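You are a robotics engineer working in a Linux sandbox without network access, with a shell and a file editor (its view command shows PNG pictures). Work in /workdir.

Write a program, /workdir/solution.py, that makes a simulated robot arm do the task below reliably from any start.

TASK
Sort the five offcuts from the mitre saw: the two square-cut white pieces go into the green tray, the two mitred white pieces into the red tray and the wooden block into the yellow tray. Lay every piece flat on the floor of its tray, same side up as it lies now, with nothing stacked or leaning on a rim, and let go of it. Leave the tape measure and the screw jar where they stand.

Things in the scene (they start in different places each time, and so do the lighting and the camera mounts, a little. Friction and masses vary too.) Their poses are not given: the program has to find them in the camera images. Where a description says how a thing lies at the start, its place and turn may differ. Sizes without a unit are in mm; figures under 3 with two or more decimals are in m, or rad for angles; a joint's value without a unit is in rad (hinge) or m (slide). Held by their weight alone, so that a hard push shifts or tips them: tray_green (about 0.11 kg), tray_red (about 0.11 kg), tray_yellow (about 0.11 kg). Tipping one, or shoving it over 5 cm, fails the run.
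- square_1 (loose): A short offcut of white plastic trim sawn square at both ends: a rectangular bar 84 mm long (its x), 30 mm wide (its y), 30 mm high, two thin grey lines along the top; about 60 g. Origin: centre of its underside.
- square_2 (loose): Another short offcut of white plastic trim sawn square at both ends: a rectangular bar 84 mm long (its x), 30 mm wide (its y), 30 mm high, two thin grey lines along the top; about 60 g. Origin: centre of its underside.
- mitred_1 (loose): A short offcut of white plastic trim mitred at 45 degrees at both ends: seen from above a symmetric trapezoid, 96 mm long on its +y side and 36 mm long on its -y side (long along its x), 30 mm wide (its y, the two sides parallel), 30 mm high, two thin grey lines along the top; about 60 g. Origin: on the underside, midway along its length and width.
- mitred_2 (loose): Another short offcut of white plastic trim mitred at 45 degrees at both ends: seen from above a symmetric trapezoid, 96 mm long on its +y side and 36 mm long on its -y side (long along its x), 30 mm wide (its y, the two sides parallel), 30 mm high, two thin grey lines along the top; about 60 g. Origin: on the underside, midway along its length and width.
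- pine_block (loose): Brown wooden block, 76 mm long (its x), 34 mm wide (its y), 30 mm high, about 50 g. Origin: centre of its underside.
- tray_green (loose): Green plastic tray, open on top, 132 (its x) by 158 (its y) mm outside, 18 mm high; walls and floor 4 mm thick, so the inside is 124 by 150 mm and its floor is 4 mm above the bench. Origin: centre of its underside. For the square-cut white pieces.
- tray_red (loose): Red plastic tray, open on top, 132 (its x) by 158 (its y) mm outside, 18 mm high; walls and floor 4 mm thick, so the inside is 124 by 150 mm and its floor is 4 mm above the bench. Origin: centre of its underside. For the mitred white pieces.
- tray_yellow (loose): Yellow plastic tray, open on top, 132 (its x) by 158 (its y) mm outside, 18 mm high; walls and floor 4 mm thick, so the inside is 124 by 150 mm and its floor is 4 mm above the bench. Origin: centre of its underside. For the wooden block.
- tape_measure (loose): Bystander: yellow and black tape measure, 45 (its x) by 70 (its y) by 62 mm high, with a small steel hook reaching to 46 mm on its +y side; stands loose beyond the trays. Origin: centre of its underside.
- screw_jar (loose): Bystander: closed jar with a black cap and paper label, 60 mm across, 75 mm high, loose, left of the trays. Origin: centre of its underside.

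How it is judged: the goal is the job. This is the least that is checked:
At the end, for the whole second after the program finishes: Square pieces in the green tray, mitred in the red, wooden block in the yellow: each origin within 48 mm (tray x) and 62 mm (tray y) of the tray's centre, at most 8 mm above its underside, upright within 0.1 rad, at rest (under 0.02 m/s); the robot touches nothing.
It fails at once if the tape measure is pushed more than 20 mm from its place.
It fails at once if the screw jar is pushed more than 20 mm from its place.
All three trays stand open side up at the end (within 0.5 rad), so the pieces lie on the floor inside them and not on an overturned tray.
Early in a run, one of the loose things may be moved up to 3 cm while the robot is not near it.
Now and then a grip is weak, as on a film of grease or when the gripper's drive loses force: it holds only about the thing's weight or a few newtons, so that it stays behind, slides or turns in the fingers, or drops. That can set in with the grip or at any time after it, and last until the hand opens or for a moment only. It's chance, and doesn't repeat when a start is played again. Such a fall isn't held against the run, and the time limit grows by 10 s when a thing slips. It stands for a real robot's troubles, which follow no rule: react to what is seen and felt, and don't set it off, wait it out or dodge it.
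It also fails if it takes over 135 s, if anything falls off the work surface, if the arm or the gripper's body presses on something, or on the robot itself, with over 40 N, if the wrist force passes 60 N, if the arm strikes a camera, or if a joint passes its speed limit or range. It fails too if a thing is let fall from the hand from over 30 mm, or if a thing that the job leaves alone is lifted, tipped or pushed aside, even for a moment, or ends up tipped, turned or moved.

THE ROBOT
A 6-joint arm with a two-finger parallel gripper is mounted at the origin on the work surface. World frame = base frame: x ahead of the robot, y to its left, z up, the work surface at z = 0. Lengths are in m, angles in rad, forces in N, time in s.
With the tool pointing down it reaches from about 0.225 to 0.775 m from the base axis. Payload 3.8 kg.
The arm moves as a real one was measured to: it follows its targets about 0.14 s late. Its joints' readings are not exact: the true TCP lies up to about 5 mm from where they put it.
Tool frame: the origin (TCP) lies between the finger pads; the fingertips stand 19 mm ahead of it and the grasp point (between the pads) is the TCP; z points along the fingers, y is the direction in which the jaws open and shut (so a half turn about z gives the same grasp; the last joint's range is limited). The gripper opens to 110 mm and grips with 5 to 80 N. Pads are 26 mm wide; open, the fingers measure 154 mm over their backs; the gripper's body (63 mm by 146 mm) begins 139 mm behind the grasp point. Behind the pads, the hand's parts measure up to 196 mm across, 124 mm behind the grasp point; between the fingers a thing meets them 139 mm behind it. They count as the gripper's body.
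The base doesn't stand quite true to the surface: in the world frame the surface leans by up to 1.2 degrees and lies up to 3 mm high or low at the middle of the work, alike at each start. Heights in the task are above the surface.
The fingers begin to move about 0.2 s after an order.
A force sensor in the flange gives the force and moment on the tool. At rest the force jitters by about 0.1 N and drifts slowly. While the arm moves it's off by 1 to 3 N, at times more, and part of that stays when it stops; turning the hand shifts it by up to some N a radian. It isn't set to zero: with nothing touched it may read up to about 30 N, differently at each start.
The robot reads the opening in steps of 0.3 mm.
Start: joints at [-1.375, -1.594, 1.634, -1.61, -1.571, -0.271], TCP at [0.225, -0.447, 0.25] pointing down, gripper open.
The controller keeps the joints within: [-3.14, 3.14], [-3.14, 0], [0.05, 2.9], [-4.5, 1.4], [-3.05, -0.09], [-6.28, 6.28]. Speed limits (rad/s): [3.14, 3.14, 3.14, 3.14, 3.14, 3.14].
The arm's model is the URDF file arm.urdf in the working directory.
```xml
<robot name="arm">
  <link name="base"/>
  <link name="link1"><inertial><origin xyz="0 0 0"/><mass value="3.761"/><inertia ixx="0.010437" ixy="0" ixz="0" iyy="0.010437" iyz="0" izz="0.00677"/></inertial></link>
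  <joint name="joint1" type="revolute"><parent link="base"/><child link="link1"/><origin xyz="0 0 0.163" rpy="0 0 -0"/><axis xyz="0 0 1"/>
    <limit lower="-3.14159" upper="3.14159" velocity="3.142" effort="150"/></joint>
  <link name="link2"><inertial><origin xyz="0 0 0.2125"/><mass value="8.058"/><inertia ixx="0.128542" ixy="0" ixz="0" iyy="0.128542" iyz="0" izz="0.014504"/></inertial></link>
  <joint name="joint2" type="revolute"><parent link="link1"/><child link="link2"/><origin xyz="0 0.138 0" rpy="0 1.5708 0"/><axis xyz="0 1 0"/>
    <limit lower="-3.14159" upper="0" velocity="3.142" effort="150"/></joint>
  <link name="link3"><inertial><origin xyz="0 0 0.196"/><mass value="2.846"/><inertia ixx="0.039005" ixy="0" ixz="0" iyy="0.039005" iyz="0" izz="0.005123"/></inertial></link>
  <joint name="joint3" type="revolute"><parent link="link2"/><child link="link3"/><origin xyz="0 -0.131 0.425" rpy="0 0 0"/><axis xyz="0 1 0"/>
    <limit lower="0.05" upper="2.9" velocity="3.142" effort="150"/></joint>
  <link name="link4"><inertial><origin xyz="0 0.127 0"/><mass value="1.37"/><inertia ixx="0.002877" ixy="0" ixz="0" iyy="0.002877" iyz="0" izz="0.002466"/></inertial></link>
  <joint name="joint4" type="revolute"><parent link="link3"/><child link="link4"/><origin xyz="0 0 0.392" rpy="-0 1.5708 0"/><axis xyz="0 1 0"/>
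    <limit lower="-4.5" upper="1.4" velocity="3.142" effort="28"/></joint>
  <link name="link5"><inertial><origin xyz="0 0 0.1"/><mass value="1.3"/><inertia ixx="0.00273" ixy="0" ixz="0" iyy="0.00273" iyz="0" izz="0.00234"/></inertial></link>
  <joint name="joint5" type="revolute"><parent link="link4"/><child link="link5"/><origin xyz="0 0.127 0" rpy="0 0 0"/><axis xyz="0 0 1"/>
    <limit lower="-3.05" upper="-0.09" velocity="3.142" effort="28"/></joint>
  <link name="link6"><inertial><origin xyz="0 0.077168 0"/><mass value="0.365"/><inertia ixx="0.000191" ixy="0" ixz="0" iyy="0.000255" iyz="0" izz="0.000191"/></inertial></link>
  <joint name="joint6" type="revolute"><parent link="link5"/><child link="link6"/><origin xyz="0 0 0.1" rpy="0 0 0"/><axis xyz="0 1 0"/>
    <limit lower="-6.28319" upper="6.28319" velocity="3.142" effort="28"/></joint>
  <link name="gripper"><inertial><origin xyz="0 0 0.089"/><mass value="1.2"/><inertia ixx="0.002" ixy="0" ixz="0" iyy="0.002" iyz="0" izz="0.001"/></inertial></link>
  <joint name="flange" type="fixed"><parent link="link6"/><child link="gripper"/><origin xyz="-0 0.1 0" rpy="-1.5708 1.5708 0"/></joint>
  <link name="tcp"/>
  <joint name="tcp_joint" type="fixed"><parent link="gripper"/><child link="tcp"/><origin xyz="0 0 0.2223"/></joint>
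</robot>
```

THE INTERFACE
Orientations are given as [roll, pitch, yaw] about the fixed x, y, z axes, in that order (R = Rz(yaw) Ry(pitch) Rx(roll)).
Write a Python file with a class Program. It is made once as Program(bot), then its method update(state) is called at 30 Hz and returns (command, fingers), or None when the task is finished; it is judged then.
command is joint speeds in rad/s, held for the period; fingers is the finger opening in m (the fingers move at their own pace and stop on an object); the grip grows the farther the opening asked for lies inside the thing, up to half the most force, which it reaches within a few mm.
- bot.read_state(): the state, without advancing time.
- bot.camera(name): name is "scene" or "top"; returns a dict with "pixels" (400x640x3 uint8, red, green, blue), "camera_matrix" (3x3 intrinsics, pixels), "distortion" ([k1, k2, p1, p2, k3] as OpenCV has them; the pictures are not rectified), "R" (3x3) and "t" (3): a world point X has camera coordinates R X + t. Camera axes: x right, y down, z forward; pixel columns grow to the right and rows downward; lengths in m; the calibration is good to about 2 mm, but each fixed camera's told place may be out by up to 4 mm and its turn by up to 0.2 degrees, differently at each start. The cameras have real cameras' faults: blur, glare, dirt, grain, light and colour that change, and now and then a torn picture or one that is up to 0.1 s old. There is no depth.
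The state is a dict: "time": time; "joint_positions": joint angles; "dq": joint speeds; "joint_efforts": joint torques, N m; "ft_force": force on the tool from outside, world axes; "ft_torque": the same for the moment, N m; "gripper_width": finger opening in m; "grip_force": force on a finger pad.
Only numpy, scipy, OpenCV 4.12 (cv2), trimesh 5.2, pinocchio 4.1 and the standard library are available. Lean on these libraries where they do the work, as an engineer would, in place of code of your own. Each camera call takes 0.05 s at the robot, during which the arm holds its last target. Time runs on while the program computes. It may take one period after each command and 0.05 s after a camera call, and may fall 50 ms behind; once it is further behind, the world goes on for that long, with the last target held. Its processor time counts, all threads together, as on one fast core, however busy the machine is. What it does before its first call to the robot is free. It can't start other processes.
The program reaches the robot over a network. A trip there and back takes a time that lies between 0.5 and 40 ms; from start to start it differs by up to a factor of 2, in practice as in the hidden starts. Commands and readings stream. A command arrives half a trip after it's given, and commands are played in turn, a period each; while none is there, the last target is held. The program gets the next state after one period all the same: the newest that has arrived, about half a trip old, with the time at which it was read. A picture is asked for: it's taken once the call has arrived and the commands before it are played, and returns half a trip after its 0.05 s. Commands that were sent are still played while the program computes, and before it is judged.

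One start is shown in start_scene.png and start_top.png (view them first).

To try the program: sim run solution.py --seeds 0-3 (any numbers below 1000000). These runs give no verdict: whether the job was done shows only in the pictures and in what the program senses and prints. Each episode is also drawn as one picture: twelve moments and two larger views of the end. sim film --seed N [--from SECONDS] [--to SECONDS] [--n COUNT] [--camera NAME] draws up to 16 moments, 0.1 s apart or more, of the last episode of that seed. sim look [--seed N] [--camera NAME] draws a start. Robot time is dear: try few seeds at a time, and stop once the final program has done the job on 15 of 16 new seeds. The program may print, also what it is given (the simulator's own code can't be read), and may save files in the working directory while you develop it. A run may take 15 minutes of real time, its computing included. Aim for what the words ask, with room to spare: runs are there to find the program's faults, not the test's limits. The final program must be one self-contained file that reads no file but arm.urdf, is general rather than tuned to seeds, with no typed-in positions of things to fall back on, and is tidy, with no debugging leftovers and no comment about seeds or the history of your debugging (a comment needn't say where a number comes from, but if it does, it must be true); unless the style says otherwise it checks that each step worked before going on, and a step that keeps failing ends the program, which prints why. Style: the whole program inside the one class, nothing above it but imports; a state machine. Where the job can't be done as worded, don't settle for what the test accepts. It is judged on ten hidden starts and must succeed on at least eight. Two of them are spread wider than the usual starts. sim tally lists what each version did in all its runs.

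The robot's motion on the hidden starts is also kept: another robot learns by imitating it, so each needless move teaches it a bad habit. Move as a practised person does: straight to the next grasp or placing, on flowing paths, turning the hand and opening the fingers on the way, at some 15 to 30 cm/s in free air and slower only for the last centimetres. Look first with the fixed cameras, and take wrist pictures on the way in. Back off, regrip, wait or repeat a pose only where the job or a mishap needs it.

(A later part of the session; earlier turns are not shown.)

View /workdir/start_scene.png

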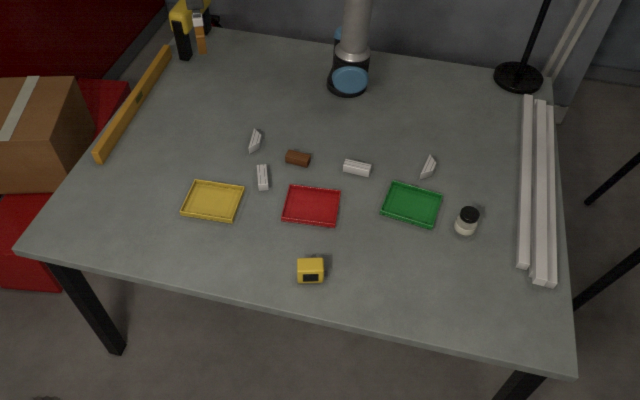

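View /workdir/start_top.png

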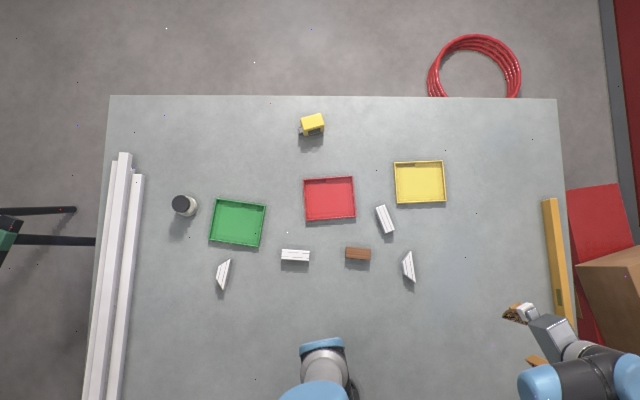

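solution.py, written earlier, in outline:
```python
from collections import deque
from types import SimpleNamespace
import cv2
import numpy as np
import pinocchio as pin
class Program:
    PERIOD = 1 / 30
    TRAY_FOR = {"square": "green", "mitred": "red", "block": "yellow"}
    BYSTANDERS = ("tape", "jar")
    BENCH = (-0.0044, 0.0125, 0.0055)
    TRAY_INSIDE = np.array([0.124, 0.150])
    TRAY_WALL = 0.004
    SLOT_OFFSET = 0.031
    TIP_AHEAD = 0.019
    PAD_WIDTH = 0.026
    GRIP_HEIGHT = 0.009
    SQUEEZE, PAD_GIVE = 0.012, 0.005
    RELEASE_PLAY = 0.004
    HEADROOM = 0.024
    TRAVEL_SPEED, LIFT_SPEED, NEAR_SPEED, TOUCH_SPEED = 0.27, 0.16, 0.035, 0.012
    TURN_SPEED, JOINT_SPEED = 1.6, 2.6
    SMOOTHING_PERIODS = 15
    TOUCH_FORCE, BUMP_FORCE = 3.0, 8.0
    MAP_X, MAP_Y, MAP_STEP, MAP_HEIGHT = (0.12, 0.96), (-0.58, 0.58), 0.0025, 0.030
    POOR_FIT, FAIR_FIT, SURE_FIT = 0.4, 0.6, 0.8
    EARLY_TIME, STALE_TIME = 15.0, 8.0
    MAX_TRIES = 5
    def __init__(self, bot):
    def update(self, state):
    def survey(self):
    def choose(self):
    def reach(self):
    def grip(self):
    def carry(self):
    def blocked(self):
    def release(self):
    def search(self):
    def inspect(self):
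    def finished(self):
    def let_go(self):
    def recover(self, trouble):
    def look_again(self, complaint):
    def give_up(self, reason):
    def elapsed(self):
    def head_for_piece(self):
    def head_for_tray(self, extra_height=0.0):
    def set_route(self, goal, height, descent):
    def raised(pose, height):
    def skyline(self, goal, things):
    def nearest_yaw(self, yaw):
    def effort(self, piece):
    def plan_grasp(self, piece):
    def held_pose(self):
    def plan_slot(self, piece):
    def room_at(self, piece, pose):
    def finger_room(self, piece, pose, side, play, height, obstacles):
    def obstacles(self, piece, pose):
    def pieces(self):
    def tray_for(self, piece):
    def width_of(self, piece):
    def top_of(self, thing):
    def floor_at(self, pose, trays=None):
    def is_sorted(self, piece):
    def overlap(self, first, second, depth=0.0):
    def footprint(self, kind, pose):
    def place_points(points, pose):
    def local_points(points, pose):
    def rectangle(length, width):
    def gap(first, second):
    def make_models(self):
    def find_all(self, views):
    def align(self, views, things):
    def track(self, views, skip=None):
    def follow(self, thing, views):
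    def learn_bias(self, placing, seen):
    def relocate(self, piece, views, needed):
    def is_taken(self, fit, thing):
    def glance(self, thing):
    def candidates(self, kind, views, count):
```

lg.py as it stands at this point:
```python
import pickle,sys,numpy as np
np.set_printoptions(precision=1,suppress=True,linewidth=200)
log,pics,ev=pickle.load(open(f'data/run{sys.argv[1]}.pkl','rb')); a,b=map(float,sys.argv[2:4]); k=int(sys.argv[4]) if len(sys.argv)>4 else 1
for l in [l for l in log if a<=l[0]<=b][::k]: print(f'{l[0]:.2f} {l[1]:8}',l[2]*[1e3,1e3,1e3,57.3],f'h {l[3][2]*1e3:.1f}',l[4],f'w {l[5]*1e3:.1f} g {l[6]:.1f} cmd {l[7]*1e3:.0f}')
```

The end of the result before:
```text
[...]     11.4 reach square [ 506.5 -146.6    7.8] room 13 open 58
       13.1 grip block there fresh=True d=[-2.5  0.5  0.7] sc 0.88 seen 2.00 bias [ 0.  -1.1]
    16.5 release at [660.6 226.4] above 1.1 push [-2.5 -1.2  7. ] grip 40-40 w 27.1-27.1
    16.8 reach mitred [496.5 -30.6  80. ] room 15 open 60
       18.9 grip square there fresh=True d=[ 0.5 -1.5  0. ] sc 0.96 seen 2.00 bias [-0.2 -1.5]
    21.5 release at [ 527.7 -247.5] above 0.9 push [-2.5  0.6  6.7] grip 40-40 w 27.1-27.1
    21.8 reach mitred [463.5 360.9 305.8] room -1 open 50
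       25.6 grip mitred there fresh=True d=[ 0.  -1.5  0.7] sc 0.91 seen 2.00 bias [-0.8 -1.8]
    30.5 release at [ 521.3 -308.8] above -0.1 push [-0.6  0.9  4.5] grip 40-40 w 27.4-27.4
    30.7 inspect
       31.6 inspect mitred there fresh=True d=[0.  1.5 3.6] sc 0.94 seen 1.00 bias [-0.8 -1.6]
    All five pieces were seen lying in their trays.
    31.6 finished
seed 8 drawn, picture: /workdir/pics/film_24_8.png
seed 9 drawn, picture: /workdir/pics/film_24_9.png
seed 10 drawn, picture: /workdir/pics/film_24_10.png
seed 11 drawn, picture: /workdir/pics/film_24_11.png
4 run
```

```bash
cd /workdir; python3 lg.py 11 24.9 26.8 2; python3 lg.py 11 2.6 6.2 4; sim film --seed 11 --from 24.8 --to 27 --n 12 --camera scene
cat > pv.py <<'E'
import pickle,sys,numpy as np,cv2
from solution import Program
log,pics,ev=pickle.load(open(f'data/run{sys.argv[1]}.pkl','rb'))
class Bot:
    def read_state(s): return pics[0][2]
P=Program(Bot()); a,b=map(float,sys.argv[2:4]); ims=[]
for n,p,st,q,name in pics:
    if a<=st['time']<=b:
        P.now=st;P.joints=q; v=P.make_view(n,p); im=cv2.remap(p['pixels'],*v.camera.maps,cv2.INTER_LINEAR)[...,::-1].copy()
        im=cv2.resize(im,None,fx=2,fy=2,interpolation=cv2.INTER_CUBIC)
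        cv2.drawContours(im,cv2.findContours(cv2.resize(np.uint8(v.clear==0),None,fx=2,fy=2),cv2.RETR_LIST,cv2.CHAIN_APPROX_NONE)[0],-1,(255,255,0),1)
        im=np.ascontiguousarray(im.transpose(1,0,2)[::-1,::-1]); cv2.putText(im,f"{st['time']:.1f} {name}",(10,30),0,1,(255,255,255),2); ims.append(im)
if len(ims)%2: ims.append(ims[0]*0)
cv2.imwrite('m.png',np.vstack([np.hstack(ims[i:i+2]) for i in range(0,len(ims),2)]))
E
python3 pv.py 8 28 33
```

View /workdir/m.png

```text
24.90 reach    [459.8 358.8  76.3 125.8] h 93.2 [-11.6   8.2  -7.2] w 50.1 g 0.0 cmd 50
24.97 reach    [459.7 359.4  66.  125.7] h 87.3 [-12.3   7.7  -7.1] w 50.1 g 0.0 cmd 50
25.03 reach    [459.7 359.5  55.3 125.7] h 79.3 [-10.5   8.2  -8.6] w 50.1 g 0.0 cmd 50
25.10 reach    [459.7 359.5  44.8 125.7] h 69.9 [-11.5   6.6  -8.9] w 50.1 g 0.0 cmd 50
25.17 reach    [459.7 359.5  34.8 125.7] h 59.7 [-10.5   7.1  -8. ] w 50.1 g 0.0 cmd 50
25.23 reach    [459.7 359.5  26.2 125.7] h 49.4 [-10.9   7.2  -7.2] w 50.1 g 0.0 cmd 50
25.30 reach    [459.7 359.5  19.5 125.7] h 39.4 [-12.1   6.2  -8.8] w 50.1 g 0.0 cmd 50
25.37 reach    [459.7 359.5  14.9 125.7] h 30.5 [-12.7   7.   -9.8] w 50.1 g 0.0 cmd 50
25.43 reach    [459.7 359.5  12.  125.7] h 23.2 [-11.6   7.1  -9.5] w 50.1 g 0.0 cmd 50
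25.50 reach    [459.7 359.5  10.4 125.7] h 17.8 [-12.4   6.3  -8.7] w 50.1 g 0.0 cmd 50
25.57 grip     [459.7 359.5   9.5 125.7] h 14.0 [-11.5   7.4  -8.6] w 50.1 g 0.0 cmd 18
25.73 grip     [459.7 359.5   9.1 125.7] h 10.2 [-11.2   7.5  -7.6] w 50.1 g 0.0 cmd 18
25.80 grip     [459.7 359.5   9.  125.7] h 9.8 [-10.6   7.2  -7.6] w 35.8 g 0.2 cmd 18
25.87 carry    [459.7 359.5   9.1 125.7] h 9.5 [-12.    6.4  -2.7] w 27.4 g 40.0 cmd 18
25.93 carry    [459.7 359.5  10.1 125.7] h 9.5 [-12.2   6.4  -2. ] w 27.4 g 40.0 cmd 18
26.00 carry    [459.7 359.5  13.  125.7] h 9.6 [-10.7   7.2  -7. ] w 27.4 g 40.0 cmd 18
26.07 carry    [459.7 359.5  18.3 125.7] h 10.2 [-11.4   7.2  -9.6] w 27.4 g 40.0 cmd 18
26.13 carry    [459.7 359.5  26.1 125.7] h 12.4 [-11.5   7.4  -9.9] w 27.4 g 40.0 cmd 18
26.20 carry    [459.7 359.5  35.8 125.7] h 16.8 [-10.4   6.8 -10.5] w 27.4 g 40.0 cmd 18
26.27 carry    [459.7 359.5  46.3 125.7] h 23.5 [-11.1   5.8 -10.9] w 27.4 g 40.0 cmd 18
26.33 carry    [459.7 359.5  57.  125.7] h 32.2 [-10.7   6.5  -9.8] w 27.4 g 40.0 cmd 18
26.40 carry    [459.7 359.5  67.7 125.7] h 42.0 [-11.3   6.5 -10.1] w 27.4 g 40.0 cmd 18
26.47 carry    [459.7 359.3  78.3 125.7] h 52.3 [-11.6   7.1  -7.9] w 27.4 g 40.0 cmd 18
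26.53 carry    [459.8 358.2  88.2 125.8] h 62.9 [-10.2   7.1  -8.7] w 27.4 g 40.0 cmd 18
26.60 carry    [460.1 354.4  96.7 126.1] h 73.4 [-11.    7.4  -8.6] w 27.4 g 40.0 cmd 18
26.67 carry    [460.9 346.7 102.7 126.7] h 83.4 [-11.3   7.   -8.5] w 27.4 g 40.0 cmd 18
26.73 carry    [462.  334.6 106.2 127.5] h 92.2 [-10.7   8.8  -8.5] w 27.4 g 40.0 cmd 18
26.80 carry    [463.4 319.1 107.7 128.6] h 99.0 [-10.5   8.8  -7.7] w 27.4 g 40.0 cmd 18
2.62 grip     [ 354.5 -306.1    9.   162.9] h 10.0 [-10.1   7.   -8. ] w 53.0 g 0.0 cmd 18
2.76 carry    [ 354.5 -306.1    9.1  162.9] h 9.4 [-10.2   8.3  -2. ] w 28.0 g 40.0 cmd 18
2.89 carry    [ 354.5 -306.1   13.   162.9] h 9.5 [-9.   7.6 -8.9] w 27.7 g 39.9 cmd 18
3.02 carry    [ 354.5 -306.1   26.1  162.9] h 12.4 [ -9.2   7.5 -10. ] w 27.7 g 39.9 cmd 18
3.16 carry    [ 355.5 -304.6   45.3  162.9] h 23.6 [ -9.6   7.6 -10.1] w 27.7 g 39.9 cmd 18
3.29 carry    [ 362.5 -293.4   58.8  163.1] h 40.9 [-10.3   6.4  -9.7] w 27.7 g 39.9 cmd 18
3.42 carry    [ 378.1 -268.8   62.8  163.6] h 55.2 [-9.5  6.2 -8.1] w 27.7 g 39.9 cmd 18
3.56 carry    [ 397.2 -238.6   63.   164.2] h 61.4 [-11.    6.6  -7.8] w 27.7 g 39.9 cmd 18
3.69 carry    [ 416.5 -208.2   63.   164.8] h 62.7 [-11.4   8.9  -8.4] w 27.7 g 39.9 cmd 18
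3.83 carry    [ 435.8 -177.8   63.   165.4] h 62.9 [ -8.8   7.1 -11. ] w 27.7 g 39.9 cmd 18
3.96 carry    [ 455.  -147.4   63.   166. ] h 62.9 [-8.7  8.6 -9.4] w 27.7 g 39.9 cmd 18
4.09 carry    [ 474.3 -117.    63.   166.6] h 63.0 [-9.2  5.4 -9.8] w 27.7 g 39.9 cmd 18
4.22 carry    [493.6 -86.6  63.  167.2] h 63.0 [-9.9  8.1 -9.6] w 27.7 g 39.9 cmd 18
4.36 carry    [512.8 -56.2  63.  167.8] h 63.0 [ -7.3   7.7 -10.2] w 27.7 g 39.9 cmd 18
4.49 carry    [532.1 -25.8  63.  168.4] h 63.0 [-9.2  7.2 -9.5] w 27.7 g 39.9 cmd 18
4.62 carry    [551.3   4.7  63.  169. ] h 63.0 [-11.7   8.1  -9.2] w 27.7 g 39.9 cmd 18
4.76 carry    [570.6  35.1  63.  169.6] h 63.0 [-10.4   8.6 -10.2] w 27.1 g 40.0 cmd 18
4.89 carry    [589.9  65.5  63.  170.2] h 63.0 [-10.    7.2  -9.3] w 27.1 g 40.0 cmd 18
5.03 carry    [609.1  95.9  63.  170.8] h 63.1 [-9.8  5.9 -9.4] w 27.1 g 40.0 cmd 18
5.16 carry    [628.2 126.1  62.8 171.4] h 63.1 [-9.5  8.3 -9.4] w 27.1 g 40.0 cmd 18
5.34 carry    [644.  150.9  58.9 171.9] h 62.4 [-8.2 10.8 -8.8] w 27.1 g 40.0 cmd 18
5.47 carry    [651.2 162.4  46.6 172.1] h 59.3 [-9.   8.1 -8.4] w 27.1 g 40.0 cmd 18
5.61 carry    [652.2 163.9  32.8 172.2] h 49.0 [-9.8  8.5 -8.4] w 27.1 g 40.0 cmd 18
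5.74 carry    [652.2 163.9  25.2 172.2] h 35.8 [-9.5  6.5 -9.6] w 27.1 g 40.0 cmd 18
5.88 carry    [652.2 163.9  20.5 172.2] h 27.0 [-8.7  7.6 -8.9] w 27.1 g 40.0 cmd 18
6.01 carry    [652.2 163.9  16.8 172.2] h 21.5 [-9.   8.  -9.4] w 27.1 g 40.0 cmd 18
6.14 release  [652.2 163.9  18.5 172.2] h 17.8 [-10.3   7.9  -4.4] w 27.1 g 40.0 cmd 38
picture: /workdir/pics/part_0_11.png
```

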